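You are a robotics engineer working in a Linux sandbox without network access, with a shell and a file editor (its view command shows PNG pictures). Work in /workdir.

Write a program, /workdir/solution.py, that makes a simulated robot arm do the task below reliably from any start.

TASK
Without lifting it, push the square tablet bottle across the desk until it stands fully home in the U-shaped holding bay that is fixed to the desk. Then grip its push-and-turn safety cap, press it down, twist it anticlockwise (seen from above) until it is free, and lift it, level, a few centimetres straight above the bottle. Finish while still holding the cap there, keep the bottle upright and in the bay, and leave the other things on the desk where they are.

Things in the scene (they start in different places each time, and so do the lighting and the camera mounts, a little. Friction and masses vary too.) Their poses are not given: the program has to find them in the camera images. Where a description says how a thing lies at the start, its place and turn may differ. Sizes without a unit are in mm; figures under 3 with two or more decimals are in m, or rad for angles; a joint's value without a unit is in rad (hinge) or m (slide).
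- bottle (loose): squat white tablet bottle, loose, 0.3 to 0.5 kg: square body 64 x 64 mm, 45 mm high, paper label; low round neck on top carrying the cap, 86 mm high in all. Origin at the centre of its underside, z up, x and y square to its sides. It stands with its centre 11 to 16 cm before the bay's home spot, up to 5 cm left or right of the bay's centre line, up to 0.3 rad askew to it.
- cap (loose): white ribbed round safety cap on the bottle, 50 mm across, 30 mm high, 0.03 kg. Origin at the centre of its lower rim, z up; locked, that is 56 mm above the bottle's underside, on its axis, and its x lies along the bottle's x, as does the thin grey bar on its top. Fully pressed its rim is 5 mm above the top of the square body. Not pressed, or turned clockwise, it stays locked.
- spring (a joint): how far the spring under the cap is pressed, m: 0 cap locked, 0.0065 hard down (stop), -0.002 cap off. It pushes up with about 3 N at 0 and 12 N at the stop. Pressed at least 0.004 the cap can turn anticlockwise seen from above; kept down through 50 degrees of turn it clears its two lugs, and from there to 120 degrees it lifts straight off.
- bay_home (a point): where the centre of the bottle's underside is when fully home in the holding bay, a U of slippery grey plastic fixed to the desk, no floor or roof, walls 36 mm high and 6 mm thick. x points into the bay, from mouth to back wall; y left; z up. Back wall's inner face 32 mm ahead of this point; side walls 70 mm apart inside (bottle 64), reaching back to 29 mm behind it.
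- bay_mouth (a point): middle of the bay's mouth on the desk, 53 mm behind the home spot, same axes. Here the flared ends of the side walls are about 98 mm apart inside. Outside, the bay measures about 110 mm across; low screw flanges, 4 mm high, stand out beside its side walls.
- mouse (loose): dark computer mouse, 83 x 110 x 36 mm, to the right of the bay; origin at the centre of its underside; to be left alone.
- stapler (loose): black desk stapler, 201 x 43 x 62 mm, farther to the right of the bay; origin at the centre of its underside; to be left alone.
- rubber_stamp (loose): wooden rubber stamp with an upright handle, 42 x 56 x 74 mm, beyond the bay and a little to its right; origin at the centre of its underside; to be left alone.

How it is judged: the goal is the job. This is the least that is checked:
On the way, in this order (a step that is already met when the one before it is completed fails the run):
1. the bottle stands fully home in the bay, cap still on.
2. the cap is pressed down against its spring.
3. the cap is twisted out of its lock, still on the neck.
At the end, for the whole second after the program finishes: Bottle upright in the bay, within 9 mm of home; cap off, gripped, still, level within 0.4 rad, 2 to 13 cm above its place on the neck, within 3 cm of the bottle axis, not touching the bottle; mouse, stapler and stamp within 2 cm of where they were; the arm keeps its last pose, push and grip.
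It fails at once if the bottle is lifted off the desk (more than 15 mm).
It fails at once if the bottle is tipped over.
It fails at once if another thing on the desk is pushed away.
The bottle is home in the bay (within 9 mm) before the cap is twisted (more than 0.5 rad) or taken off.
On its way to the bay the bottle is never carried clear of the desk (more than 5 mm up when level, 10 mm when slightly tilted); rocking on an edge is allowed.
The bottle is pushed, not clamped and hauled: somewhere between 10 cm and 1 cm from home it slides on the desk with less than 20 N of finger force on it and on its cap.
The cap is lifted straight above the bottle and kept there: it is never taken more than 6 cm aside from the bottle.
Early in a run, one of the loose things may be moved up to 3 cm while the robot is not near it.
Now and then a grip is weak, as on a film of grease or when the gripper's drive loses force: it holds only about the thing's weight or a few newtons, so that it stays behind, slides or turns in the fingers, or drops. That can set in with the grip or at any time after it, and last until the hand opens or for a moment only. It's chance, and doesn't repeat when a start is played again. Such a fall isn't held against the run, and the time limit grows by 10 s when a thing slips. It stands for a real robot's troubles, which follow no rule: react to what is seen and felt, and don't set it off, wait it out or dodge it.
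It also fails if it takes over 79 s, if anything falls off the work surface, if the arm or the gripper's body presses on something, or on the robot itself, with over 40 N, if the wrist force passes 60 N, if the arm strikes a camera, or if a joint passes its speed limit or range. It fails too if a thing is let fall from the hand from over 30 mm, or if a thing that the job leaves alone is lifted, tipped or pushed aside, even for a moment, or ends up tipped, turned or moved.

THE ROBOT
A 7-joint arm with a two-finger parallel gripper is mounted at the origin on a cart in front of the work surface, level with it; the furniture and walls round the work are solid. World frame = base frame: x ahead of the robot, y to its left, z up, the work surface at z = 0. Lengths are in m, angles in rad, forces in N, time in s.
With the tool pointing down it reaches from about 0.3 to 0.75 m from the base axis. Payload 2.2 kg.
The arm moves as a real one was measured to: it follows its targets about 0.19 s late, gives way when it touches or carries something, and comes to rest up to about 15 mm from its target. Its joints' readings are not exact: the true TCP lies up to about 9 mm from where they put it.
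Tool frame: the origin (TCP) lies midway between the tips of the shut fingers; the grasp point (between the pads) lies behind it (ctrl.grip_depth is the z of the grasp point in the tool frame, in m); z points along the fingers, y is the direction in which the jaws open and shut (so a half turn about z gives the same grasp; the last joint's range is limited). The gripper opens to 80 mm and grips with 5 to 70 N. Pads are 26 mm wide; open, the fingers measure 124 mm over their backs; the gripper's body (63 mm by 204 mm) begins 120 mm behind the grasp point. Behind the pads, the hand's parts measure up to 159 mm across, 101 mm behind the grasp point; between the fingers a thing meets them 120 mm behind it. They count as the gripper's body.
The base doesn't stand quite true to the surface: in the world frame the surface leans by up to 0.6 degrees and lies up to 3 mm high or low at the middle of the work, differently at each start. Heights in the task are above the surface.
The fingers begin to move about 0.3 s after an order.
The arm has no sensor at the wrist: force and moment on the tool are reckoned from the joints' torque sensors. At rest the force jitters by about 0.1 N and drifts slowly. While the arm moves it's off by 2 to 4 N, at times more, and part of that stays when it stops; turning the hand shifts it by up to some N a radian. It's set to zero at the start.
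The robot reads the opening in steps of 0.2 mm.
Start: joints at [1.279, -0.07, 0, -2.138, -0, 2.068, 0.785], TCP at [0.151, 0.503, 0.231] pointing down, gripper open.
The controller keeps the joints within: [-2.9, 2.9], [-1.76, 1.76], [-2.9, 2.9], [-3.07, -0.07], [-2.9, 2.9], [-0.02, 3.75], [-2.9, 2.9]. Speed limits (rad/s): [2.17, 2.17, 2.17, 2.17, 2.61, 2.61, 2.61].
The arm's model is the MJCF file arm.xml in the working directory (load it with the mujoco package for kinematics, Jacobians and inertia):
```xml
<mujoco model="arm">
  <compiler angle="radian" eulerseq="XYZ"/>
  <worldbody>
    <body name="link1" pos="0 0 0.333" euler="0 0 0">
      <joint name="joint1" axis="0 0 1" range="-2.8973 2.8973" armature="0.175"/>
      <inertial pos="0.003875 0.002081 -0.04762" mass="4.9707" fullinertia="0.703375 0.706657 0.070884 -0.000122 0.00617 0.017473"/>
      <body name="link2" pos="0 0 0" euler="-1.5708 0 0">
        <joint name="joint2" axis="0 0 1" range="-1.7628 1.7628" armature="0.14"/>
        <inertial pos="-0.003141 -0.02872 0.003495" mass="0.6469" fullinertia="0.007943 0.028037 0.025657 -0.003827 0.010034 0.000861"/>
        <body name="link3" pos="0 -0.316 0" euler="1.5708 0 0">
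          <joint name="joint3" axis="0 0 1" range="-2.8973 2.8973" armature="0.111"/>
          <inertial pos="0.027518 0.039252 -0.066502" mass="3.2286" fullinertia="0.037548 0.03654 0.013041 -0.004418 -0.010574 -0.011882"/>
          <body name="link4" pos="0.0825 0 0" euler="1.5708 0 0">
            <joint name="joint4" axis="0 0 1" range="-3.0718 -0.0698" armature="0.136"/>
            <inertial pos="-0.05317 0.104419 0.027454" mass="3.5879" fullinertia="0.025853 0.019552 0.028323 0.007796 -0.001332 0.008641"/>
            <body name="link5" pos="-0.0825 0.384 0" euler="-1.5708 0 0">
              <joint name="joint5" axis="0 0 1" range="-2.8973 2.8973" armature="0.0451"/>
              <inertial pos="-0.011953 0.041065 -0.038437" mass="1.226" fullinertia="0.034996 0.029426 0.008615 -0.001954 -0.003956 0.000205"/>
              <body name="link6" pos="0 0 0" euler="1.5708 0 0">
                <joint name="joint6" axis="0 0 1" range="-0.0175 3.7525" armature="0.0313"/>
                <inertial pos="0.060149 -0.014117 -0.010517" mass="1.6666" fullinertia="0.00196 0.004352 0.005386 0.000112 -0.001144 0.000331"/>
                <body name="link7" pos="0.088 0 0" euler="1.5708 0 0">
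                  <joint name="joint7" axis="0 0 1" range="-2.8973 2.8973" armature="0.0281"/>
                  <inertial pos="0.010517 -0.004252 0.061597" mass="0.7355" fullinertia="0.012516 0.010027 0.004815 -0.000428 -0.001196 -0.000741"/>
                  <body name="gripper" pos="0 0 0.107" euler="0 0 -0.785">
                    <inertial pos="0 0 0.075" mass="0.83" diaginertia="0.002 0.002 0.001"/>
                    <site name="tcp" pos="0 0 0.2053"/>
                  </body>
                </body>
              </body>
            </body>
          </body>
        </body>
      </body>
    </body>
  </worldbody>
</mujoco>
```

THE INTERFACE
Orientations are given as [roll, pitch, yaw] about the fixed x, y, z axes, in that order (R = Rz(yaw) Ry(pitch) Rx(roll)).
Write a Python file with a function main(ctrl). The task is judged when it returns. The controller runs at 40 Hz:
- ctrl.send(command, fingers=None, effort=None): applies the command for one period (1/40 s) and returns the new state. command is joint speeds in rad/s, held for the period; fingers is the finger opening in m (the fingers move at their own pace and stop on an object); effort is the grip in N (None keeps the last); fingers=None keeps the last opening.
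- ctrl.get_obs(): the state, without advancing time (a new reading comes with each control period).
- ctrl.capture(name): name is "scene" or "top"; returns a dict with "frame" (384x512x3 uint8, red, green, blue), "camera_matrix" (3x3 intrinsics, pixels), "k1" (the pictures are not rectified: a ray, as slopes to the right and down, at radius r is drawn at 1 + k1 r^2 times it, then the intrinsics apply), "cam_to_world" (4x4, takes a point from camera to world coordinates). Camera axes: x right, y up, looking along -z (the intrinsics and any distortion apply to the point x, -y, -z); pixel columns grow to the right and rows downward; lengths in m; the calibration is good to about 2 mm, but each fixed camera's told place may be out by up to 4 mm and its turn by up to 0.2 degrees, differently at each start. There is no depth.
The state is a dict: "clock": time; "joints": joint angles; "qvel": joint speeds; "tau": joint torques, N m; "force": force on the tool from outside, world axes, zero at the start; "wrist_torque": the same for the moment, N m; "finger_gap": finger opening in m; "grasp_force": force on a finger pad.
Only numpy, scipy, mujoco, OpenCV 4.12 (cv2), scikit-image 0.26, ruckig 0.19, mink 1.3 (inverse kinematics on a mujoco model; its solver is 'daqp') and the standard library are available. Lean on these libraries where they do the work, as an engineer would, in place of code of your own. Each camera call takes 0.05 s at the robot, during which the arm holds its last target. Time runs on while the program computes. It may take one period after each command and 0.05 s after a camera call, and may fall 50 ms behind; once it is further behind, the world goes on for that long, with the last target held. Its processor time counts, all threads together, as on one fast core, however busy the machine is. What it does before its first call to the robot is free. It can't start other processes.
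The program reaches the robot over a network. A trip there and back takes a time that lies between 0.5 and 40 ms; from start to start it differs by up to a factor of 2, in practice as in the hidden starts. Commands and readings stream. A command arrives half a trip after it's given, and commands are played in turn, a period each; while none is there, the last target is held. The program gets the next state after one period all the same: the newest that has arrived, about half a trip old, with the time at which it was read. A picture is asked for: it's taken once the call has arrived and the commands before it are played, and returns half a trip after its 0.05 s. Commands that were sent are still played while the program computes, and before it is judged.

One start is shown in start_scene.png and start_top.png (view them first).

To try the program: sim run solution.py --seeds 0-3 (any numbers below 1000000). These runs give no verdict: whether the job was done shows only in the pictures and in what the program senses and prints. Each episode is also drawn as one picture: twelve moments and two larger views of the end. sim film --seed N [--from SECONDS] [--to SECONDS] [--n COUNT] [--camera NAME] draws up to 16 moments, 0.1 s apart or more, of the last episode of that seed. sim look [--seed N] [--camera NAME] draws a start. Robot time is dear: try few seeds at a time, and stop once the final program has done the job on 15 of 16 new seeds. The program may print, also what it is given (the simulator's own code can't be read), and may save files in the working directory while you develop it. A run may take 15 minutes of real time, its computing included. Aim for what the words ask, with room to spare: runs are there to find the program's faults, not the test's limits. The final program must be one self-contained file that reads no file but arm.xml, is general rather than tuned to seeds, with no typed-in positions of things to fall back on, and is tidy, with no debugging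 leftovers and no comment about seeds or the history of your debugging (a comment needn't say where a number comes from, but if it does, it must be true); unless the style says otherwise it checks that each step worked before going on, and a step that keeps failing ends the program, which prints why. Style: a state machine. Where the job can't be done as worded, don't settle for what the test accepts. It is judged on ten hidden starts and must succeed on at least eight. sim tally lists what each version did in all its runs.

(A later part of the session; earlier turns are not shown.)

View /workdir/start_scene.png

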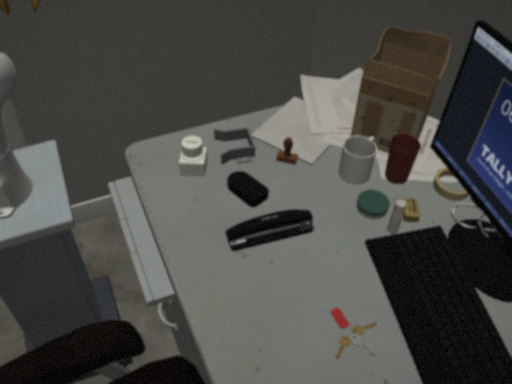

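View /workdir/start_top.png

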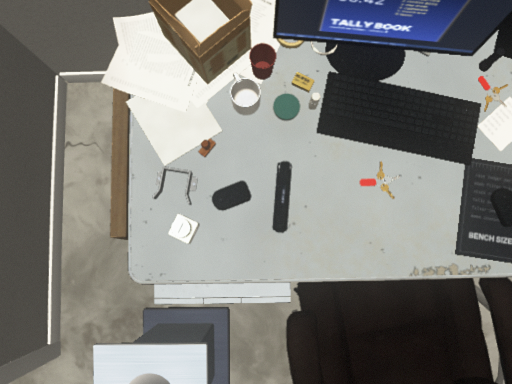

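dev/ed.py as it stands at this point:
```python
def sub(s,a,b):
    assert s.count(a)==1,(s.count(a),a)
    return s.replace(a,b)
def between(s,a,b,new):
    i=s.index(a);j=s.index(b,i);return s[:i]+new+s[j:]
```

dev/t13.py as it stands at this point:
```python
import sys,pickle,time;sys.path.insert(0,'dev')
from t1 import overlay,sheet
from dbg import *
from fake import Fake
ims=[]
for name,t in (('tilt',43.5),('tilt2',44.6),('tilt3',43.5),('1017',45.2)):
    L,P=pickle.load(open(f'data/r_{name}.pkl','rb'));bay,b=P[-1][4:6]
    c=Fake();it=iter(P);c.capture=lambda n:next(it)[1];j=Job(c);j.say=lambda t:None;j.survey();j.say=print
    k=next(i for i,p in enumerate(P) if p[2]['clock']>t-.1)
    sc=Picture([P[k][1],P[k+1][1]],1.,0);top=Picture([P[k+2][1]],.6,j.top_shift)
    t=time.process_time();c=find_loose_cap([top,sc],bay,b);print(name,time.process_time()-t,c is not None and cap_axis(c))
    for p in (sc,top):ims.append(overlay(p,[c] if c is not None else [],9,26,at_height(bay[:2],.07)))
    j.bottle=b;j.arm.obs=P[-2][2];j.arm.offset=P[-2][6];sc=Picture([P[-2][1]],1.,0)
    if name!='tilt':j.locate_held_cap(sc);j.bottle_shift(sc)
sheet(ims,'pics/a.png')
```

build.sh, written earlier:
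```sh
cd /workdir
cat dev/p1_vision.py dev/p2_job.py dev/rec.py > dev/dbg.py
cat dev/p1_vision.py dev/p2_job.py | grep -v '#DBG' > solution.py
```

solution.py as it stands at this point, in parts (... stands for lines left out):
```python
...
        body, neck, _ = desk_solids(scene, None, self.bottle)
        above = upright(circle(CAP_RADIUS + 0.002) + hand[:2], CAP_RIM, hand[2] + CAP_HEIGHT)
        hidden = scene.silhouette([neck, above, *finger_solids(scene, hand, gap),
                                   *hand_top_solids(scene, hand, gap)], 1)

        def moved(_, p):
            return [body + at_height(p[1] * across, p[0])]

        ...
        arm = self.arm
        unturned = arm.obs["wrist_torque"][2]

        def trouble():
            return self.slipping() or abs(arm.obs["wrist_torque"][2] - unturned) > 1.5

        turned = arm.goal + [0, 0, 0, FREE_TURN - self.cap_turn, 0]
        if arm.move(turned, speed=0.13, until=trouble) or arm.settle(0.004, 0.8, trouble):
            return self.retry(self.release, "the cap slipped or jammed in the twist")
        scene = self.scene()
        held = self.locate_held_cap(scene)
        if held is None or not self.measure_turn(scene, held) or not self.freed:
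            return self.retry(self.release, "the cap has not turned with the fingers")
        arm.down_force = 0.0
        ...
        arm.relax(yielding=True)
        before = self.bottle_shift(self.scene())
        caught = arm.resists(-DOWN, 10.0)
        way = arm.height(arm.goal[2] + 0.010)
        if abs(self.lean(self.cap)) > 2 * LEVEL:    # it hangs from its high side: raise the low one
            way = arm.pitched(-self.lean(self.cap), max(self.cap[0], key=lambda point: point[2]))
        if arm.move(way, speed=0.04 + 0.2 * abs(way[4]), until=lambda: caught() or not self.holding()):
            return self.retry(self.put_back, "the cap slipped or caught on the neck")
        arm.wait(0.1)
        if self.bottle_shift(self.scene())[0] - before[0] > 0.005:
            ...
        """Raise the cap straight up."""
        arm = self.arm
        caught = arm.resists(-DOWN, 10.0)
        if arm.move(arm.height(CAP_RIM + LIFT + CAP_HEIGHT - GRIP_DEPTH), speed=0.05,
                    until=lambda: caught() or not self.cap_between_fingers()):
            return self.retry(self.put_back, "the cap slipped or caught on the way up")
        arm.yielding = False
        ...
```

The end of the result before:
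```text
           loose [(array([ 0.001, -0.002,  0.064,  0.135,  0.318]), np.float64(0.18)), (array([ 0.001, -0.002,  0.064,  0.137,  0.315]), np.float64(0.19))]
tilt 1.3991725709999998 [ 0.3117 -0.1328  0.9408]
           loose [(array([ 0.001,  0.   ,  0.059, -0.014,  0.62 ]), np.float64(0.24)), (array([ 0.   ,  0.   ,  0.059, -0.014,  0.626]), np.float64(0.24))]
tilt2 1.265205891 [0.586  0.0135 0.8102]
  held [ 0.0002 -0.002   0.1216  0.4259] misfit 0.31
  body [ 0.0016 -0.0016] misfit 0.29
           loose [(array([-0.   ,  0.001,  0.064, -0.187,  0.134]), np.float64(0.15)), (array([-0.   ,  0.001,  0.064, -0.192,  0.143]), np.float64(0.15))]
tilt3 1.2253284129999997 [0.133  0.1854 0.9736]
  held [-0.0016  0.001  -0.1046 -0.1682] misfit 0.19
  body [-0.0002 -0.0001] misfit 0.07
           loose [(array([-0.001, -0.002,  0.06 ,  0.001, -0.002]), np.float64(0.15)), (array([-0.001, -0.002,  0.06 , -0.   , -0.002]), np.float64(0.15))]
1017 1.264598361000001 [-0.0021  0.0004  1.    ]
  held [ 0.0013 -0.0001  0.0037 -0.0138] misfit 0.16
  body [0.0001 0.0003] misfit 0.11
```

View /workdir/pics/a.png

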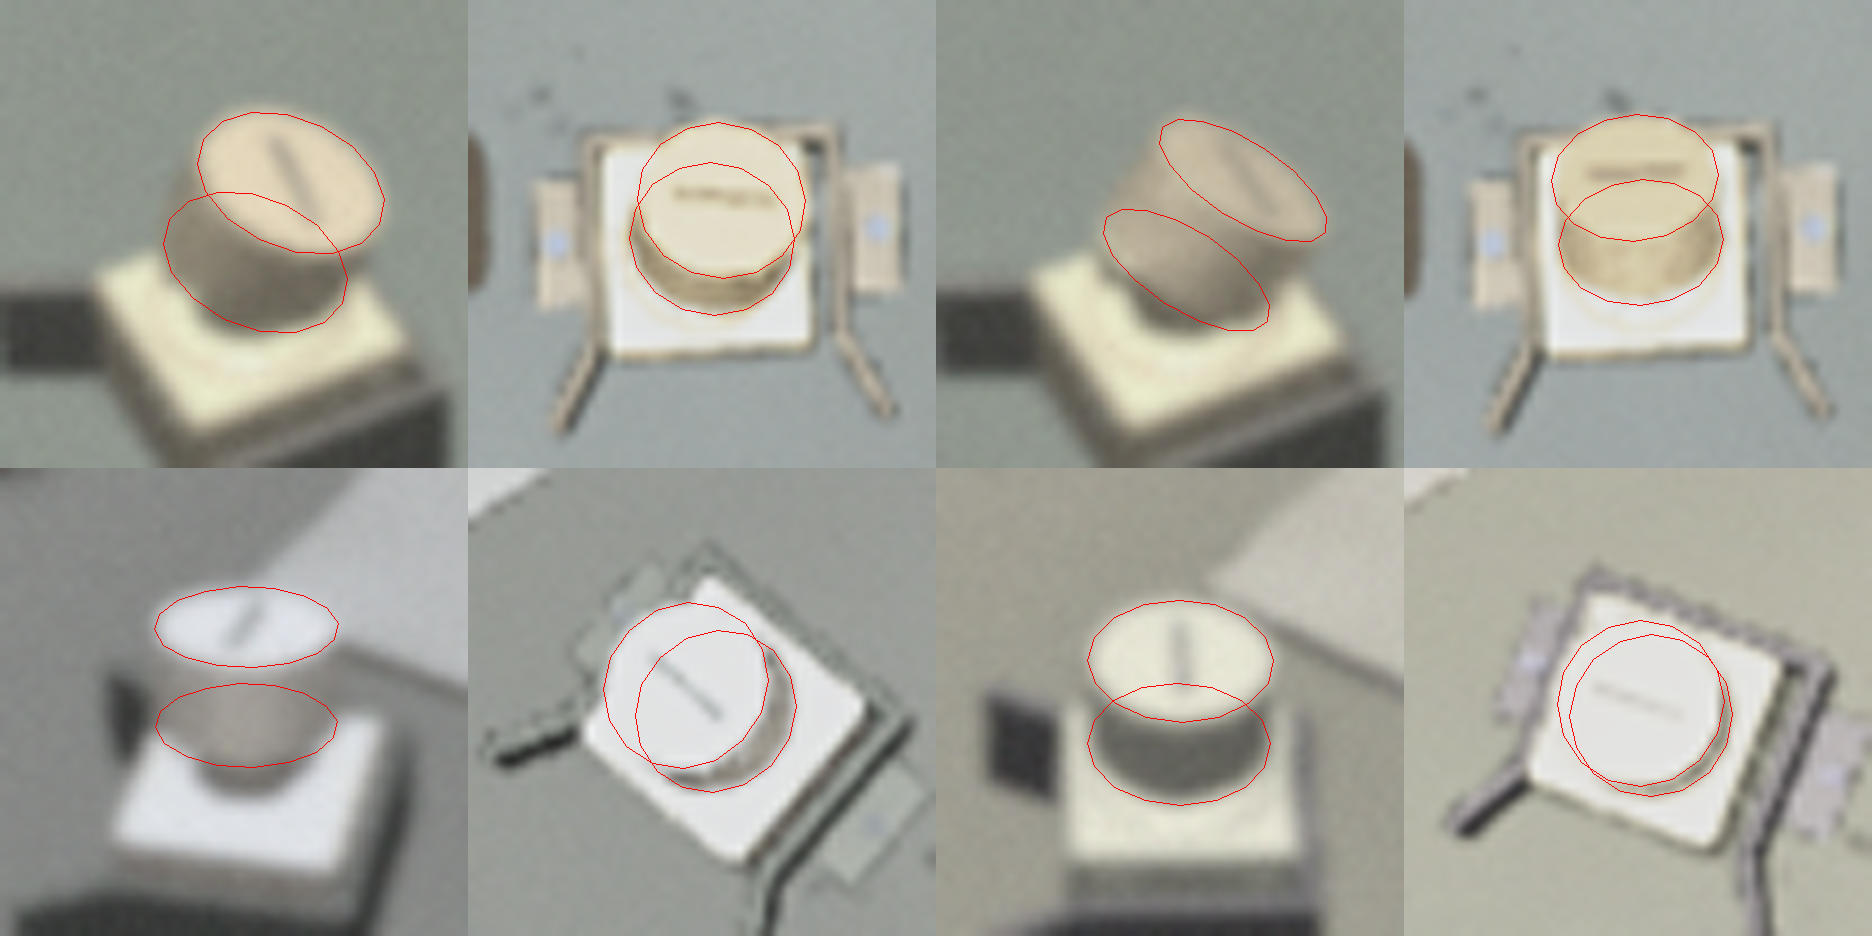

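```bash
cd /workdir; python - <<'E'
import sys;sys.path.insert(0,'dev')
from ed import *
s=open('dev/p2_job.py').read()
s=between(s,'        def moved(_, p):','        self.say(f"  body','''        space = [upright(body[0, :, :2], 0, BODY_TOP + LIFT)]

        def model(_, p):
            return scene.far_first(bay_solids(self.bay) + [body + at_height(p[1] * across, p[0])])

        start = min(([rise, 0] for rise in np.arange(0, LIFT, 0.006)),
                    key=lambda p: Comparison(scene, model(scene, p), space, hidden).misfit)
        p, misfit = fit([scene], model, start, [0.001, 0.001], focus=lambda *_: space, hidden=hidden)
''')
s=sub(s,'''*hand_top_solids(scene, hand, gap)], 1)

''','''*hand_top_solids(scene, hand, gap)], 1)
''')
s=between(s,'        way = arm.height(arm.goal[2] + 0.010)','            return self.retry(self.put_back, "the cap slipped or caught on the neck")','''
        def trouble():
            return caught() or not self.holding()

        if abs(self.lean(self.cap)) > 2 * LEVEL:    # it hangs from its high side: raise the low one
            high_side = max(self.cap[0], key=lambda point: point[2])
            arm.move(arm.pitched(-self.lean(self.cap), high_side), speed=0.12, until=trouble)
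        if trouble() or arm.move(arm.height(arm.goal[2] + 0.009), speed=0.04, until=trouble):
''')
s=sub(s,'''        if arm.move(arm.height(CAP_RIM + LIFT + CAP_HEIGHT - GRIP_DEPTH), speed=0.05,
                    until=lambda''','''        if arm.move(arm.height(CAP_RIM + LIFT + CAP_HEIGHT - GRIP_DEPTH), speed=0.05,
                    until=lambda''')
open('dev/p2_job.py','w').write(s)
E
sh dev/build.sh; OMP_NUM_THREADS=1 python dev/t13.py | grep 'body\|held'
cat dev/dbg.py dev/inject.py > dev/faults.py; sim run dev/faults.py --seeds 7,8 | grep -v 'fingers rough\|  top \|] top'
```

```text
  held [ 0.0002 -0.002   0.1216  0.4259] misfit 0.31
  body [ 0.0454 -0.0017] misfit 0.13
  held [-0.0016  0.001  -0.1046 -0.1682] misfit 0.19
  body [-0.0002 -0.0001] misfit 0.08
  held [ 0.0013 -0.0001  0.0037 -0.0138] misfit 0.16
  body [0.0001 0.0002] misfit 0.12
seed 7: ran (55.34 s, 1.3 s of it while the program computed)
  peaks (forces smoothed over 0.04 s; joint_speed as a share of its limit): {'wrist_N': 21.88, 'joint_speed': 0.68}
  printed:
      0.0 s  survey
      0.0 s    bay [ 0.6004 -0.1515 -0.7148] rough [ 0.5957 -0.1553 -0.6616] misfit 0.11
      0.0 s  touch_desk
      7.8 s    touch 0.0048
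      8.9 s  look
     10.8 s    bottle 143 mm before home, 35 mm left, 0.20 rad askew
     10.8 s  push_across
     10.8 s    room 0.0080 gap 0.03 full 0.0687
     17.4 s  look
     18.8 s    bottle 147 mm before home, -3 mm left, -0.01 rad askew
     18.8 s  push_home
     26.8 s    stopped [ 0.0002 -0.001 ] force [-9.9  2.8  3.3]
     28.4 s  look
     29.8 s    bottle -1 mm before home, 0 mm left, 0.00 rad askew
     29.8 s    turn -1
     29.8 s  grip
     33.7 s    grip moved [ 0.0001 -0.0002 -0.0003 -0.0007 -0.0002] gap 0.047328
     33.7 s  press
     34.8 s    pressed 0.0072 force [-1.4 -3.2 19.3] rest 2.2 cmd 18.0
     34.8 s  twist
     37.0 s    held [-0.0007 -0.0001  0.0212  0.0091] misfit 0.16
     37.0 s    turn 89
     37.9 s  ease_off
     37.9 s    body [-0.0008  0.0002] misfit 0.07
     38.6 s    body [-0.0007  0.0002] misfit 0.07
     38.6 s  lift
     39.8 s  check
     39.8 s    held [-0.0007 -0.0001  0.0348 -0.0297] misfit 0.18
     40.2 s    trouble: the cap is loose in the fingers
     40.2 s  put_back
     40.7 s  release
     42.6 s  look
     44.1 s    bottle -2 mm before home, -1 mm left, 0.01 rad askew
               loose [(array([-0.001,  0.001,  0.06 , -0.052,  0.158]), np.float64(0.13)), (array([-0.001,  0.001,  0.06 , -0.043,  0.148]), np.float64(0.13))]
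     44.1 s  grip
     48.7 s    grip moved [-0.0001 -0.0003 -0.0002 -0.0002  0.0006] gap 0.047328
     48.7 s  ease_off
     48.7 s    body [ 0. -0.] misfit 0.07
     49.4 s    body [-0. -0.] misfit 0.07
     49.4 s  lift
     51.6 s  check
     51.6 s    held [ 1.000e-04  2.000e-04 -1.433e-01  1.082e-01] misfit 0.22
     52.0 s    held [ 0.      0.0003 -0.1449  0.108 ] misfit 0.22
     53.3 s    trouble: the cap hung askew
     53.3 s  check
     53.3 s    held [ 0.0007  0.0014 -0.0049 -0.0305] misfit 0.24
     53.7 s    held [ 0.0008  0.0012  0.0015 -0.0274] misfit 0.23
     53.9 s    body [-0.0003 -0.0002] misfit 0.08
     53.9 s  done: the bottle is home and its cap is held above it
    data/r_7917.pkl
seed 8: ran (58.69 s, 1.18 s of it while the program computed)
  peaks (forces smoothed over 0.04 s; joint_speed as a share of its limit): {'wrist_N': 23.77, 'joint_speed': 0.93}
  printed:
      0.0 s  survey
      0.0 s    bay [ 0.5118 -0.2311  0.0136] rough [ 0.5065 -0.234  -0.0216] misfit 0.09
      0.0 s  touch_desk
      8.1 s    touch 0.0015
      9.3 s  look
     11.1 s    bottle 130 mm before home, -29 mm left, -0.09 rad askew
     11.1 s  push_across
     11.1 s    room 0.0080 gap 0.03 full 0.0523
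     17.9 s  look
     19.8 s    bottle 132 mm before home, 2 mm left, -0.01 rad askew
     19.8 s  push_home
     27.5 s    stopped [-0.0002 -0.0003] force [-13.1   7.3   3.6]
     29.1 s  look
     30.5 s    bottle -0 mm before home, -0 mm left, -0.00 rad askew
     30.5 s    turn 0
     30.5 s  grip
     34.3 s    grip moved [ 0.0001 -0.0002 -0.0003 -0.0003 -0.0005] gap 0.047328
     34.3 s  press
     35.3 s    pressed 0.0071 force [-0.3  7.3 18.6] rest 0.5 cmd 18.0
     35.3 s  twist
     37.6 s    held [ 0.0022  0.0017  0.0111 -0.015 ] misfit 0.18
     37.6 s    turn 87
     38.5 s  ease_off
     38.5 s    body [ 0.0018 -0.0006] misfit 0.09
     39.2 s    body [ 0.0018 -0.0006] misfit 0.10
     39.2 s  lift
     40.4 s  check
     40.4 s    held [ 0.0035  0.0042  0.0294 -0.0232] misfit 0.23
     40.8 s    trouble: the cap is loose in the fingers
     40.8 s  put_back
     42.0 s  release
     43.5 s  look
     45.3 s    bottle -1 mm before home, 1 mm left, -0.00 rad askew
               loose [(array([0.001, 0.   , 0.059, 0.015, 0.631]), np.float64(0.24)), (array([0.001, 0.   , 0.059, 0.016, 0.628]), np.float64(0.24))]
     45.3 s  grip
     51.1 s    grip moved [-0.0001  0.     -0.0004 -0.0009 -0.0009] gap 0.04756
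     51.1 s  ease_off
     51.1 s    body [ 0.0001 -0.0001] misfit 0.09
     53.5 s    body [ 0.001  -0.0005] misfit 0.08
     53.5 s  lift
     56.7 s  check
     56.7 s    held [ 0.0019 -0.002   0.2735  0.0462] misfit 0.16
     57.1 s    held [ 0.0014 -0.002   0.2697  0.0487] misfit 0.16
     57.2 s    body [ 0.0008 -0.0005] misfit 0.09
     57.2 s  done: the bottle is home and its cap is held above it
    data/r_4180.pkl
seed 7 drawn, picture: /workdir/pics/film_30_7.png
seed 8 drawn, picture: /workdir/pics/film_30_8.png
2 run
```

View /workdir/pics/film_30_8.png

```bash
cd /workdir; python - <<'E'
import pickle,numpy as np
for n in ('4180','7917'):
    L,P=pickle.load(open(f'data/r_{n}.pkl','rb'));v=np.abs([l['qvel'] for l in L]);i,j=np.unravel_index(v.argmax(),v.shape);print(L[i]['clock'],j,v.max(0).round(2),L[i]['joints'].round(2),[round(l['qvel'][j],2) for l in L[i-20:i+10:2]])
    q=np.array([l['joints'] for l in L]);print(q.min(0).round(2),q.max(0).round(2))
E
sed -n '/^# ---.* arm/,$p' solution.py
```

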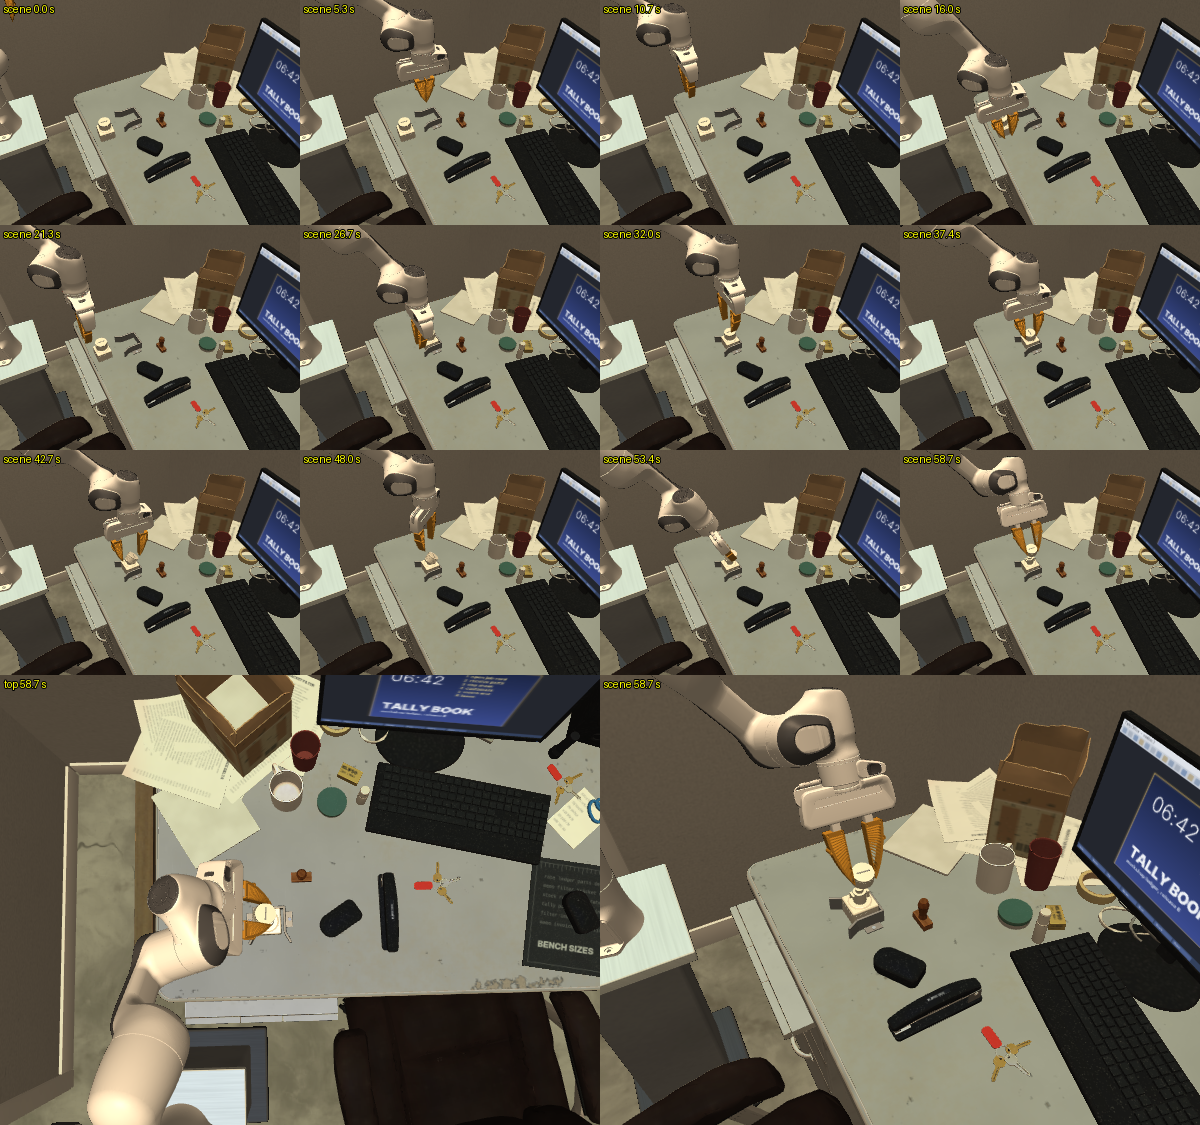

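```text
55.4583 6 [1.98 0.7  2.02 0.72 2.01 0.62 2.21] [-0.38  0.07 -0.03 -2.48 -0.36  2.92 -1.86] [np.float64(1.01), np.float64(1.19), np.float64(1.5), np.float64(1.74), np.float64(1.9), np.float64(1.99), np.float64(2.01), np.float64(1.85), np.float64(2.03), np.float64(2.18), np.float64(2.21), np.float64(2.16), np.float64(2.08), np.float64(1.99), np.float64(1.98)]
[-1.77 -0.68 -0.04 -2.88 -0.83  2.07 -2.82] [ 1.28  0.39  1.26 -2.1   0.45  3.09  0.87]
18.0917 6 [0.61 0.43 0.03 0.48 0.47 0.49 1.77] [ 0.07  0.01 -0.   -2.33  0.    2.35  0.43] [np.float64(0.15), np.float64(0.31), np.float64(0.51), np.float64(0.72), np.float64(0.92), np.float64(1.12), np.float64(1.32), np.float64(1.51), np.float64(1.65), np.float64(1.74), np.float64(1.77), np.float64(1.75), np.float64(1.68), np.float64(1.57), np.float64(1.4)]
[-0.31 -0.23 -0.   -2.57 -0.    2.07 -0.51] [ 1.28  0.53  0.   -1.87  0.23  2.67  1.44]
# --------------------------------------------------------------------- arm

class Arm:
    """Straight-line moves of the hand, with a servo that takes out sag and friction."""
    DT = 1 / 40
    LAG = 5                     # periods by which the readings trail the commands
    KP, KI = 0.4, 1.5
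    LEVERS = (1, 1, 1, 0.14, 0.35)    # weigh the turns of the hand against its travel
    # The arm as a spring and damper at each joint and at the flange, with dry friction.
    JOINT_STIFFNESS = np.diag([47.0, 31, 51, 24, 35, 23, 8])
    JOINT_DAMPING = np.diag([6.2, 7.5, 5, 5.2, 3, 1.8, 1])
    FLANGE_STIFFNESS = np.diag([395.0] * 3 + [14.5] * 3)
    FLANGE_DAMPING = np.diag([36.0] * 3 + [1.8] * 3)
    FRICTION = 0.9 * np.array([0.85, 1.0, 0.55, 0.74, 0.85, 0.72, 0.3])
    SAG = np.array([0.2, 0.47, 0.13, 0.33, 0, 0.08, 0])
    FORCE_LIMIT, PITCH_LIMIT = 38.0, 0.45

    def __init__(self, ctrl):
        self.ctrl = ctrl
        self.model = mujoco.MjModel.from_xml_path("arm.xml")
        self.data = mujoco.MjData(self.model)
        self.ik = mink.Configuration(self.model)
        self.reach = mink.FrameTask("tcp", "site", position_cost=1.0, orientation_cost=0.5)
        self.elbow = mink.PostureTask(self.model, cost=[0, 0, 0.01, 0, 0, 0, 0])
        self.elbow.set_target(np.zeros(7))
        self.limits = [mink.ConfigurationLimit(self.model, min_distance_from_limits=0.08)]
        self.offset = np.zeros(3)    # true place of the fingertips less the reckoned one
        self.down_force = self.pressing = 0.0    # as asked for, and as ramped so far
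        self.gap, self.effort = OPEN, 20.0
        self.obs = ctrl.get_obs()
        self.target = np.array(self.obs["joints"], float)
        self.forces = deque([self.obs["force"]], 4)
        self.relax()

    def relax(self, yielding=False):
        """Take the present pose as the goal. A yielding arm does not fight being pushed off it."""
        self.yielding = yielding
        self.ik.update(np.array(self.obs["joints"], float))
        self.planned = deque([self.ik.q] * (self.LAG + 1), self.LAG + 1)
        self.speed, self.friction, self.bias = np.zeros(7), np.zeros(7), -self.SAG
        self.goal = self.pose()

    def kinematics(self, joints):
        self.data.qpos[:] = joints
        mujoco.mj_kinematics(self.model, self.data)
        mujoco.mj_comPos(self.model, self.data)

    def pose(self):
        self.kinematics(self.obs["joints"])
        axes = self.data.site_xmat[0]
        return np.r_[self.data.site_xpos[0] + self.offset, np.arctan2(axes[3], axes[0]), -np.arcsin(axes[6])]

    def force(self):
        return np.mean(self.forces, 0)

    def correct(self, error):
        """Take in that the fingertips are really at pose() + error."""
        self.offset += error
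        self.goal[:3] += error

    def lead(self, joints, speed, error):
        """How far the joint targets must lead for the soft arm to follow and press as planned."""
        self.kinematics(joints)
        tip, flange, inertial = np.zeros((3, 7)), np.zeros((6, 7)), np.zeros(7)
        mujoco.mj_jacSite(self.model, self.data, tip, None, 0)
        mujoco.mj_jacBody(self.model, self.data, flange[:3], flange[3:], self.model.nbody - 1)
        mujoco.mj_crb(self.model, self.data)
        change = 0.6 * (speed - self.speed)
        mujoco.mj_mulM(self.model, self.data, inertial, change / self.DT)
        self.speed += change
        stiffness = self.JOINT_STIFFNESS + flange.T @ self.FLANGE_STIFFNESS @ flange
        damping = self.JOINT_DAMPING + flange.T @ self.FLANGE_DAMPING @ flange

        # At a resting joint the integral action first takes up the friction, then the bias.
        gain = self.KI * self.DT * stiffness @ (np.clip(error, -0.01, 0.01) * (np.abs(error) > 3e-4))
        moving = np.abs(speed) > 0.004
        resting = np.clip(self.friction + gain, -self.FRICTION, self.FRICTION)
        self.bias = np.clip(self.bias + np.where(moving, gain, self.friction + gain - resting), -5, 5)
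        self.friction = np.where(moving, (self.friction + self.FRICTION * np.sign(speed)) / 2, resting)
        torque = inertial + damping @ speed + self.friction + self.bias - self.pressing * tip[2]
        return self.KP * error + np.linalg.solve(stiffness, torque)

    def step(self):
        """Servo towards self.goal for one period."""
        self.reach.set_target(mink.SE3.from_rotation_and_translation(
            mink.SO3.from_rpy_radians(np.pi, self.goal[4], self.goal[3]), self.goal[:3] - self.offset))
        speed = mink.solve_ik(self.ik, [self.reach, self.elbow], self.DT, "daqp", 1e-6, limits=self.limits)
        self.ik.integrate_inplace(speed, self.DT)
        joints = self.ik.q
        self.planned.append(joints)
        error = (self.planned[0] + self.planned[1]) / 2 - self.obs["joints"]
        self.pressing += np.clip(self.down_force - self.pressing, -1.0, 0.5)
        wanted = joints + self.lead(joints, speed, 0 * error if self.yielding else error)
        command = np.clip((wanted - self.target) / self.DT, -2.0, 2.0)
        self.target += command * self.DT
        self.obs = self.ctrl.send(command, self.gap, self.effort)
        self.forces.append(self.obs["force"])
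        if np.linalg.norm(self.force()) > self.FORCE_LIMIT:
            raise Failure("the hand met an unexpectedly large force")

    def wait(self, seconds, until=None):
        for _ in range(round(seconds / self.DT)):
            self.step()
            if until and until():
                return True
        return False

    def move(self, *poses, speed=0.25, until=None):
        """Move through the poses in straight lines. True if until() cut the move short."""
        path = np.array([self.goal, *poses])
        legs = np.linalg.norm(np.diff(path, axis=0) * self.LEVERS, axis=1)
        marks = np.append(0, np.cumsum(legs + 1e-6))
        request, timing = ruckig.InputParameter(1), ruckig.Trajectory(1)
        request.target_position = [marks[-1]]
        request.max_velocity, request.max_acceleration, request.max_jerk = [speed], [0.6], [3.0]
        ruckig.Ruckig(1).calculate(request, timing)
        for t in np.arange(self.DT, timing.duration + self.DT, self.DT):
            done = timing.at_time(min(t, timing.duration))[0][0]
            self.goal = np.array([np.interp(done, marks, axis) for axis in path.T])
            self.step()
            if until and until():
                return True
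        return False

    def settle(self, tolerance=0.002, timeout=1.5, until=None):
        """Wait for the hand to rest at its goal. True if until() cut the wait short."""
        for i in range(round(timeout / self.DT)):
            self.step()
            if until and until():
                return True
            near = np.linalg.norm(self.pose()[:3] - self.goal[:3]) < tolerance
            if i >= self.LAG and near and np.abs(self.obs["qvel"]).max() < 0.02:
                break
        return False

    def height(self, z):
        """The goal, at another height."""
        return np.r_[self.goal[:2], z, self.goal[3:]]

    def pitched(self, angle, pivot):
        """The goal, pitched about a point by an angle or as far as the hand may."""
        angle = np.clip(self.goal[4] + angle, -self.PITCH_LIMIT, self.PITCH_LIMIT) - self.goal[4]
        swing = Rotation.from_rotvec(angle * hand_axes(self.goal)[:, 1])
        return np.r_[pivot + swing.apply(self.goal[:3] - pivot), self.goal[3], self.goal[4] + angle]

    def resists(self, direction, newtons):
        """A test of whether the force against a direction has grown by so much from now."""
        before = self.force()
        return lambda: (before - self.force()) @ direction > newtons


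# --------------------------------------------------------------------- job

DOWN = np.array([0, 0, -1.0])
TRAVEL_Z = 0.120                # fingertips clear of the cap
ASIDE = np.array([-0.01, 0.15])  # from the bottle to where the hand hides it from neither camera
PUSH_Z = 0.018                  # low on the body, so that it does not tip
SEAT_FORCE, JAM_FORCE = 11.0, 16.0    # resistance that ends a push: at a wall, in the mouth
GRIP_DEPTH = 0.023              # fingertips below the cap's top
GRIP_FORCE, PRESS_FORCE = 45.0, 18.0
FREE_TURN, TURN_SLACK = np.radians(88), np.radians(25)
LIFT = 0.042
LEVEL = 0.12                    # tilt of the cap that is left uncorrected


class Job:
    """The state machine. Each state is a method that returns the next, or None at the end."""
    TRIES = {"survey": 3, "touch_desk": 2, "look": 14, "push_across": 4, "push_home": 4,
             "grip": 5, "check": 7}

    def __init__(self, ctrl):
        self.ctrl, self.arm = ctrl, Arm(ctrl)
        self.top_shift = np.zeros(3)    # brings the top camera into line with the scene camera
        self.bay = self.bottle = self.obstacles = None
        self.backdrop = None            # scene picture without the arm
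        self.cap_rim = CAP_RIM
        self.cap_turn = 0.0             # anticlockwise from locked
        self.freed = False              # the cap has been seen turned clear of its lugs
        self.cap = None                 # its solid, as last seen on the neck
        self.bar_locked = None          # heading of the locked cap's bar, from the bottle's
        self.grip_z = None
        self.visits, self.trouble = Counter(), "no progress"

    def run(self):
        state = self.survey
        while state:
            name = state.__name__
            self.visits[name] += 1
            if self.visits[name] > self.TRIES.get(name, np.inf):
                raise Failure(f"{name} was tried {self.TRIES[name]} times; last trouble: {self.trouble}")
            self.say(name)
            state = state()

    def say(self, text):
        print(f"{self.arm.obs['clock']:5.1f} s  {text}")

    def retry(self, state, trouble):
        self.trouble = trouble
        self.say(f"  trouble: {trouble}")
        return state

    # Seeing

    def scene(self):
        return Picture([self.ctrl.capture("scene") for _ in range(2)], 1.0, np.zeros(3))

    def top(self):
        return Picture([self.ctrl.capture("top")], 0.6, self.top_shift)

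    def locate_bottle(self, top, scene, centre, half):
        """Update the bottle's pose and the cap's height; False if they are not seen."""
        rough = spot_bottle(top, centre, half)
        if rough is None:
            return False

        def model(picture, p):
            rim = p[3] if len(p) > 3 else self.cap_rim
            return desk_solids(picture, self.bay, p[:3], cap_solid(at_height(p[:2], rim)))

        def focus(picture, p):
            return desk_solids(picture, None, p[:3])

        steps = [0.001, 0.001, 0.03]
        from_top, _ = fit([top], model, rough, steps, focus, rounds=3)
        pose, _ = fit([scene], model, from_top, steps, focus)
        pose, misfit = fit([scene], model, [*pose, self.cap_rim], steps + [0.001], focus)
        if misfit > 0.4 or np.linalg.norm(pose[:2] - from_top[:2]) > 0.02:
            return False
        if self.bay is None:
            self.top_shift[:2] += pose[:2] - from_top[:2]
        self.bottle, self.cap_rim = pose[:3], pose[3]
        return True

    def stand_aside(self):
        """Move to where both cameras see the bottle and correct the fingers' reckoned place.

        Returns the scene picture, or None if the fingers are not seen in it.
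        """
        arm = self.arm
        arm.gap = OPEN / 2
        # Edges that run askew to the pixel rows are located best.
        right = self.backdrop.axes[:, 0]
        yaw = np.arctan2(right[1], right[0]) + 0.45
        arm.move(np.array([*(self.bottle[:2] + ASIDE), TRAVEL_Z, yaw, 0]), speed=0.3)
        arm.settle(0.004, 0.8)
        scene = self.scene()
        shift = find_fingers(scene, self.backdrop, arm.pose(), arm.obs["finger_gap"])
        if shift is None:
            return None
        arm.correct(at_height(shift, 0))
        return scene

    def measure_turn(self, scene, cap):
        """Update how far the cap is turned; False if its bar is not seen."""
        heading = bar_heading(scene, cap)
        if heading is None:
            return False
        heading -= self.bay[2] + self.in_bay()[2]
        if self.bar_locked is None:
            self.bar_locked = heading - wrap(heading, np.pi / 2)
        self.cap_turn = wrap(heading - self.bar_locked - np.pi / 3, np.pi) + np.pi / 3
        self.freed |= abs(self.cap_turn - FREE_TURN) < TURN_SLACK
        return True

    def locate_cap(self, top, scene):
        """Update how the cap sits on the neck; False if it is not seen there."""
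        if self.freed:
            self.cap = find_loose_cap([top, scene], self.bay, self.bottle)
            return self.cap is not None
        self.cap = cap_solid(at_height(self.bottle[:2], self.cap_rim))
        return self.measure_turn(scene, self.cap)

    def locate_held_cap(self, scene):
        """The solid of the cap in the fingers, or None if it is not seen there."""
        hand, gap = self.arm.pose(), self.arm.obs["finger_gap"]
        middle, across = self.grasp_point(), scene.across(hand[:2])
        behind = desk_solids(scene, self.bay, self.bottle)[:-1] + finger_solids(scene, hand, gap)

        def cap(_, p):
            solid = cap_solid(np.zeros(3), p[2:])
            return [solid - solid.mean((0, 1)) + middle + at_height(p[1] * across, p[0])]

        p, misfit = fit([scene], lambda *args: behind + cap(*args), np.zeros(4),
                        [0.001, 0.001, 0.04, 0.04], focus=cap, rounds=14)
        return cap(scene, p)[0] if misfit < 0.35 else None

    def bottle_shift(self, scene):
        """How far the bottle's body seems moved, up and to the right, while the hand is at the cap."""
        hand, gap = self.arm.pose(), self.arm.obs["finger_gap"]
        across = scene.across(self.bottle[:2])
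        body, neck, _ = desk_solids(scene, None, self.bottle)
        above = upright(circle(CAP_RADIUS + 0.002) + hand[:2], CAP_RIM, hand[2] + CAP_HEIGHT)
        hidden = scene.silhouette([neck, above, *finger_solids(scene, hand, gap),
                                   *hand_top_solids(scene, hand, gap)], 1)
< truncated lines 299-332 >
...lf.cap_between_fingers() and self.arm.obs["grasp_force"] > GRIP_FORCE / 2

    # Pushing, with the sides of the two parted fingers flat against a face

    def hand(self, xy, z, yaw=0.0):
        """Hand pose for a place and heading in the bay's frame."""
        return np.array([*to_world(self.bay, xy), z, self.bay[2] + yaw, 0])

    def clearance(self, path, yaw, gap):
        """Least distance of the pushing fingers from the bay and other things along a path."""
        half = gap / 2 + np.interp(BAY_TOP - PUSH_Z + 0.004, *zip(*FINGER_END))
        outline = rectangle(-PAD_HALF, PAD_HALF, -half, half)
        outline = trace([*outline, outline[0]], 0.004) @ turn(yaw).T
        return self.obstacles.query(trace(path, 0.004)[:, None] + outline)[0].min()

    def start_push(self, start, yaw, gap):
        """Lower the fingers beside the bottle; False if they land on something."""
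        arm = self.arm
        arm.gap = gap
        arm.move(self.hand(start, TRAVEL_Z, yaw))
        arm.settle(0.004, 0.8)
        landed = arm.resists(DOWN, 9.0)
        if arm.move(arm.height(PUSH_Z), speed=0.10, until=landed) or arm.settle(0.003, 0.8, landed):
            arm.move(arm.height(TRAVEL_Z))
            return False
        return True

    def end_push(self, direction):
        """Back away from the bottle, then rise."""
        arm = self.arm
        arm.relax()
        arm.move(arm.goal - np.r_[0.009 * direction, 0, 0], speed=0.08)
        arm.wait(0.1)
        arm.move(arm.height(TRAVEL_Z))

    # States

    def survey(self):
        """Find the bottle and the bay while the arm is still out of the way."""
        top, scene = self.top(), self.scene()
        within_reach = np.array([0.52, 0.0])
        if not self.locate_bottle(top, scene, within_reach, 0.35):
            return self.retry(self.survey, "the bottle is not seen")
        rough = spot_bay(top, scene, self.bottle)
        if rough is None:
            return self.retry(self.survey, "the bay is not seen")
        hidden = scene.silhouette(desk_solids(scene, None, self.bottle), 2)
        bay, misfit = fit([scene], desk_solids, rough, [0.001, 0.001, 0.02], hidden=hidden, rounds=15)
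        if misfit > 0.3:
            return self.retry(self.survey, "the bay's outline does not fit")
        self.bay, self.backdrop = bay, scene
        return self.touch_desk

    def touch_desk(self):
        """Learn the fingertips' true height by touching the desk in the empty bay."""
        arm = self.arm
        if self.stand_aside() is None:
            return self.retry(self.touch_desk, "the fingers are not seen")
        arm.gap = 0.0
        arm.move(self.hand([-0.002, 0], TRAVEL_Z, np.pi / 2))
        arm.settle(0.004, 0.6)
        touched = arm.move(arm.height(0.022), speed=0.10, until=arm.resists(DOWN, 9.0))
        if not touched:
            touched = arm.move(arm.height(-0.03), speed=0.025, until=arm.resists(DOWN, 6.0))
        height = arm.pose()[2]
        arm.relax()
        arm.move(arm.height(TRAVEL_Z))
        if not touched or abs(height) > 0.018:
            return self.retry(self.touch_desk, "the desk was not felt where it should be")
        arm.correct(np.array([0, 0, -height]))
        return self.look

    def look(self):
        """See where the bottle and its cap are now, and choose what to do next."""
        scene = self.stand_aside()
        if scene is None:
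            return self.retry(self.look, "the fingers are not seen")
        top = self.top()
        if not self.locate_bottle(top, scene, self.bottle[:2], 0.14):
            return self.retry(self.look, "the bottle with its cap is not seen")
        x, y, skew = self.in_bay()
        self.say(f"  bottle {-1e3 * x:.0f} mm before home, {1e3 * y:.0f} mm left, {skew:.2f} rad askew")
        if abs(x) < 0.004 and abs(y) < BAY_HALF / 2:    # the side walls hold it to the centre line
            if not self.locate_cap(top, scene):
                return self.retry(self.look, "no cap is seen on the neck")
            return self.grip
        walls = np.vstack([trace(bay_line(0)), trace(bay_line(BAY_WALL))])
        self.obstacles = cKDTree(np.vstack([walls, to_local(self.bay, dark_things(top, self.bottle[:2]))]))
        outside = x < BAY_MOUTH - 0.022
        good_enough = 0.005 + 0.003 * self.visits["push_across"]
        return self.push_across if outside and abs(self.off_line()) > good_enough else self.push_home

    def push_across(self):
        """Push the bottle sideways onto the bay's centre line, which also squares it."""
        arm, (x, y, skew) = self.arm, self.in_bay()
        side = np.sign(self.off_line())
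        face_x = x - side * BODY_HALF * np.sin(skew)
        touch_y = y + side * (BODY_HALF * (np.cos(skew) + abs(np.sin(skew))) + PAD_HALF)
        end_y = side * (BODY_HALF + PAD_HALF)
        backward = np.clip(face_x - (BAY_MOUTH - 0.050), 0, 0.35 * abs(touch_y - end_y))
        options = []
        for standoff, gap, slide in ((0.010, 0.030, 0), (0.006, 0.030, 0), (0.006, 0.020, -0.006),
                                     (0.006, 0.020, 0.006), (0.005, 0.010, -0.010), (0.005, 0.010, 0.010)):
            path = np.array([[face_x, touch_y + side * standoff], [face_x, touch_y],
                             [face_x - backward, end_y]]) + [slide, 0]
            options.append((min(self.clearance(path, np.pi / 2, gap), 0.008), path, gap))
        room, path, gap = max(options, key=lambda option: option[0])
        if room < 0.003:
            return self.retry(self.push_home, "no room for the fingers beside the bottle")
        if not self.start_push(path[0], np.pi / 2, gap):
            return self.retry(self.look, "the fingers landed on something")
        direction = at_height(turn(self.bay[2]) @ [0, -side], 0)
        blocked = arm.resists(direction, SEAT_FORCE)
        if (arm.move(*[self.hand(xy, PUSH_Z, np.pi / 2) for xy in path[1:]], speed=0.04, until=blocked)
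                or arm.settle(0.002, 0.6, blocked)):
            self.retry(self.look, "the sideways push was blocked")
        self.end_push(direction)
        self.bottle[:2] = to_world(self.bay, [face_x - backward, 0])
        return self.look

    def push_home(self):
        """Push the bottle from behind, steering it into the mouth, until the back wall stops it."""
        arm, (x, _, skew) = self.arm, self.in_bay()
        face_y = self.off_line()
        touch_x = x - BODY_HALF * (np.cos(skew) + abs(np.sin(skew))) - PAD_HALF
        home_x = -BODY_HALF - PAD_HALF
        lined_up_x = min(touch_x + max(4 * abs(face_y), 0.02), home_x - 0.011)
        path = np.array([[touch_x - 0.010, face_y], [touch_x, face_y]])
        gap = 0.030
        if self.clearance(path, 0, gap) < 0.002:
            gap = 0.015
        if self.clearance(path, 0, gap) < 0.002:
            return self.retry(self.look, "no room for the fingers behind the bottle")
        if not self.start_push(path[0], 0, gap):
            return self.retry(self.look, "the fingers landed on something")
        direction = at_height(turn(self.bay[2])[:, 0], 0)
        blocked, seated = arm.resists(direction, JAM_FORCE), arm.resists(direction, SEAT_FORCE)
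        way = [path[1], [lined_up_x, 0], [home_x - 0.010, 0]] if lined_up_x > touch_x else []
        if not arm.move(*[self.hand(xy, PUSH_Z) for xy in way], speed=0.045, until=blocked):
            arm.move(self.hand([home_x + 0.012, 0], PUSH_Z), speed=0.02, until=seated)
        reached = to_local(self.bay, arm.pose()[:2])
        self.end_push(direction)
        self.bottle[:2] = to_world(self.bay, reached - [home_x, 0])
        self.trouble = "the bottle is not home"
        return self.look

    def grip(self):
        """Close the fingers on the cap, from where its twist will end with them along the bay."""
        arm, axis, centre = self.arm, cap_axis(self.cap), self.cap.mean((0, 1))
        arm.gap = OPEN
        x, y = to_local(self.bay, centre[:2])
        yaw = FREE_TURN if self.freed else self.cap_turn
        if np.hypot(*axis[:2]) > LEVEL:    # grip it so that a pitch of the hand can set it level
            yaw += wrap(np.arctan2(axis[1], axis[0]) - self.bay[2] - yaw, np.pi)
        else:
            y = np.clip(y, BODY_HALF - BAY_HALF, BAY_HALF - BODY_HALF)
        over = self.hand([x, y], max(TRAVEL_Z, self.cap[..., 2].max() + 0.02), yaw)
        arm.move(over)
        arm.settle(0.003, 0.6)
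        landed = arm.resists(DOWN, 8.0)
        over[2] = centre[2] + CAP_HEIGHT / 2 - GRIP_DEPTH
        if arm.move(over, speed=0.07, until=landed) or arm.settle(0.001, 1.5, landed):
            return self.retry(self.release, "the fingers landed on the cap")
        arm.gap, arm.effort = 0.0, GRIP_FORCE
        arm.yielding = True
        arm.wait(1.5, self.holding)
        arm.wait(0.2)
        arm.relax(yielding=True)
        if not self.holding():
            return self.retry(self.release, "the fingers have no firm hold of the cap")
        self.grip_z = arm.pose()[2]
        return self.ease_off if self.freed else self.press

    def slipping(self):
        """True if the grip has gone weak or the fingers have sunk further than the cap can."""
        travel = SPRING_TRAVEL + max(self.cap_rim - CAP_RIM, 0)
        return not self.holding() or self.grip_z - self.arm.pose()[2] > travel + 0.004

    def press(self):
        """Press the cap down to its stop, under force control."""
        arm = self.arm
        resting = arm.force()[2]
        arm.down_force = PRESS_FORCE
        arm.move(arm.height(self.grip_z - SPRING_TRAVEL), speed=0.012, until=self.slipping)
        arm.wait(0.4, self.slipping)
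        for _ in range(round(2.5 / arm.DT)):
            lacking = PRESS_FORCE - (arm.force()[2] - resting)
            if lacking < 1.5 or self.slipping():
                break
            arm.down_force = min(arm.down_force + 2.5 * lacking * arm.DT, 30.0)
            arm.step()
        if self.slipping():
            return self.retry(self.release, "the fingers slipped on the cap")
        if lacking > 4 or arm.pose()[2] > self.grip_z - 0.004 and self.cap_turn < 0.2:
            return self.retry(self.release, "the cap did not go down")
        return self.twist

    def twist(self):
        """Turn the pressed cap to the middle of its free range, and see that it has turned."""
        arm = self.arm
        unturned = arm.obs["wrist_torque"][2]

        def trouble():
            return self.slipping() or abs(arm.obs["wrist_torque"][2] - unturned) > 1.5

        turned = arm.goal + [0, 0, 0, FREE_TURN - self.cap_turn, 0]
        if arm.move(turned, speed=0.13, until=trouble) or arm.settle(0.004, 0.8, trouble):
            return self.retry(self.release, "the cap slipped or jammed in the twist")
        scene = self.scene()
        held = self.locate_held_cap(scene)
        if held is None or not self.measure_turn(scene, held) or not self.freed:
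            return self.retry(self.release, "the cap has not turned with the fingers")
        arm.down_force = 0.0
        arm.move(arm.height(self.grip_z + 0.002), speed=0.02)
        arm.wait(0.2)
        self.cap = held
        return self.ease_off

    def ease_off(self):
        """Draw the freed cap a little way off the neck, and see that the bottle stays down."""
        arm = self.arm
        arm.relax(yielding=True)
        before = self.bottle_shift(self.scene())
        caught = arm.resists(-DOWN, 10.0)

        def trouble():
            return caught() or not self.holding()

        if abs(self.lean(self.cap)) > 2 * LEVEL:    # it hangs from its high side: raise the low one
            high_side = max(self.cap[0], key=lambda point: point[2])
            arm.move(arm.pitched(-self.lean(self.cap), high_side), speed=0.12, until=trouble)
        if trouble() or arm.move(arm.height(arm.goal[2] + 0.009), speed=0.04, until=trouble):
            return self.retry(self.put_back, "the cap slipped or caught on the neck")
        arm.wait(0.1)
        if self.bottle_shift(self.scene())[0] - before[0] > 0.005:
            return self.retry(self.put_back, "the bottle rises with the cap")
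        return self.lift

    def lift(self):
        """Raise the cap straight up."""
        arm = self.arm
        caught = arm.resists(-DOWN, 10.0)
        if arm.move(arm.height(CAP_RIM + LIFT + CAP_HEIGHT - GRIP_DEPTH), speed=0.05,
                    until=lambda: caught() or not self.cap_between_fingers()):
            return self.retry(self.put_back, "the cap slipped or caught on the way up")
        arm.yielding = False
        off_side = self.bay[2] + FREE_TURN - arm.goal[3]
        if abs(off_side) > 0.4:    # let the scene camera see between the fingers
            arm.move(arm.goal + [0, 0, 0, off_side, 0], speed=0.12)
        arm.settle(0.003, 1.0)
        return self.check

    def check(self):
        """See that the cap hangs level and still in the fingers, and the bottle stands in the bay."""
        arm, drops = self.arm, []
        for pause in (0.25, 0.05):
            scene = self.scene()
            held = self.locate_held_cap(scene)
            if held is not None:
                drops.append(self.grasp_point()[2] - held[..., 2].mean())
            arm.wait(pause)
            if held is None or not self.holding() or drops[-1] > min(0.011, drops[0] + 0.002):
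                return self.retry(self.put_back, "the cap is loose in the fingers")
        level = arm.pitched(-self.lean(held), self.grasp_point())
        if abs(level[4] - arm.goal[4]) > LEVEL:
            arm.move(level, speed=0.12)
            arm.settle(0.003, 1.0)
            return self.retry(self.check, "the cap hung askew")
        if np.arccos(cap_axis(held)[2]) > 0.28:
            return self.retry(self.put_back, "the cap cannot be set level")
        if np.abs(self.bottle_shift(scene)).max() > 0.008:
            return self.retry(self.put_back, "the bottle has left its place")
        self.say("done: the bottle is home and its cap is held above it")
        return None

    def put_back(self):
        """Lower a badly held cap onto the neck again, if it is still between the fingers."""
        arm = self.arm
        arm.yielding = True
        arm.wait(0.2)
        if self.cap_between_fingers():
            landed = arm.resists(DOWN, 6.0)
            arm.move(arm.height(CAP_RIM + CAP_HEIGHT - GRIP_DEPTH), speed=0.04,
                     until=lambda: landed() or not self.cap_between_fingers())
            arm.wait(0.2)
        return self.release

    def release(self):
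        """Let go of the cap and rise clear of it, to start afresh."""
        arm = self.arm
        arm.down_force = 0.0
        arm.relax(yielding=True)
        arm.gap = OPEN
        arm.wait(1.5, lambda: arm.obs["finger_gap"] > OPEN - 0.008)
        arm.relax()
        arm.move(arm.height(TRAVEL_Z + 0.02))
        return self.look


def main(ctrl):
    try:
        Job(ctrl).run()
    except Failure as failure:
        print(f"giving up: {failure}")
```

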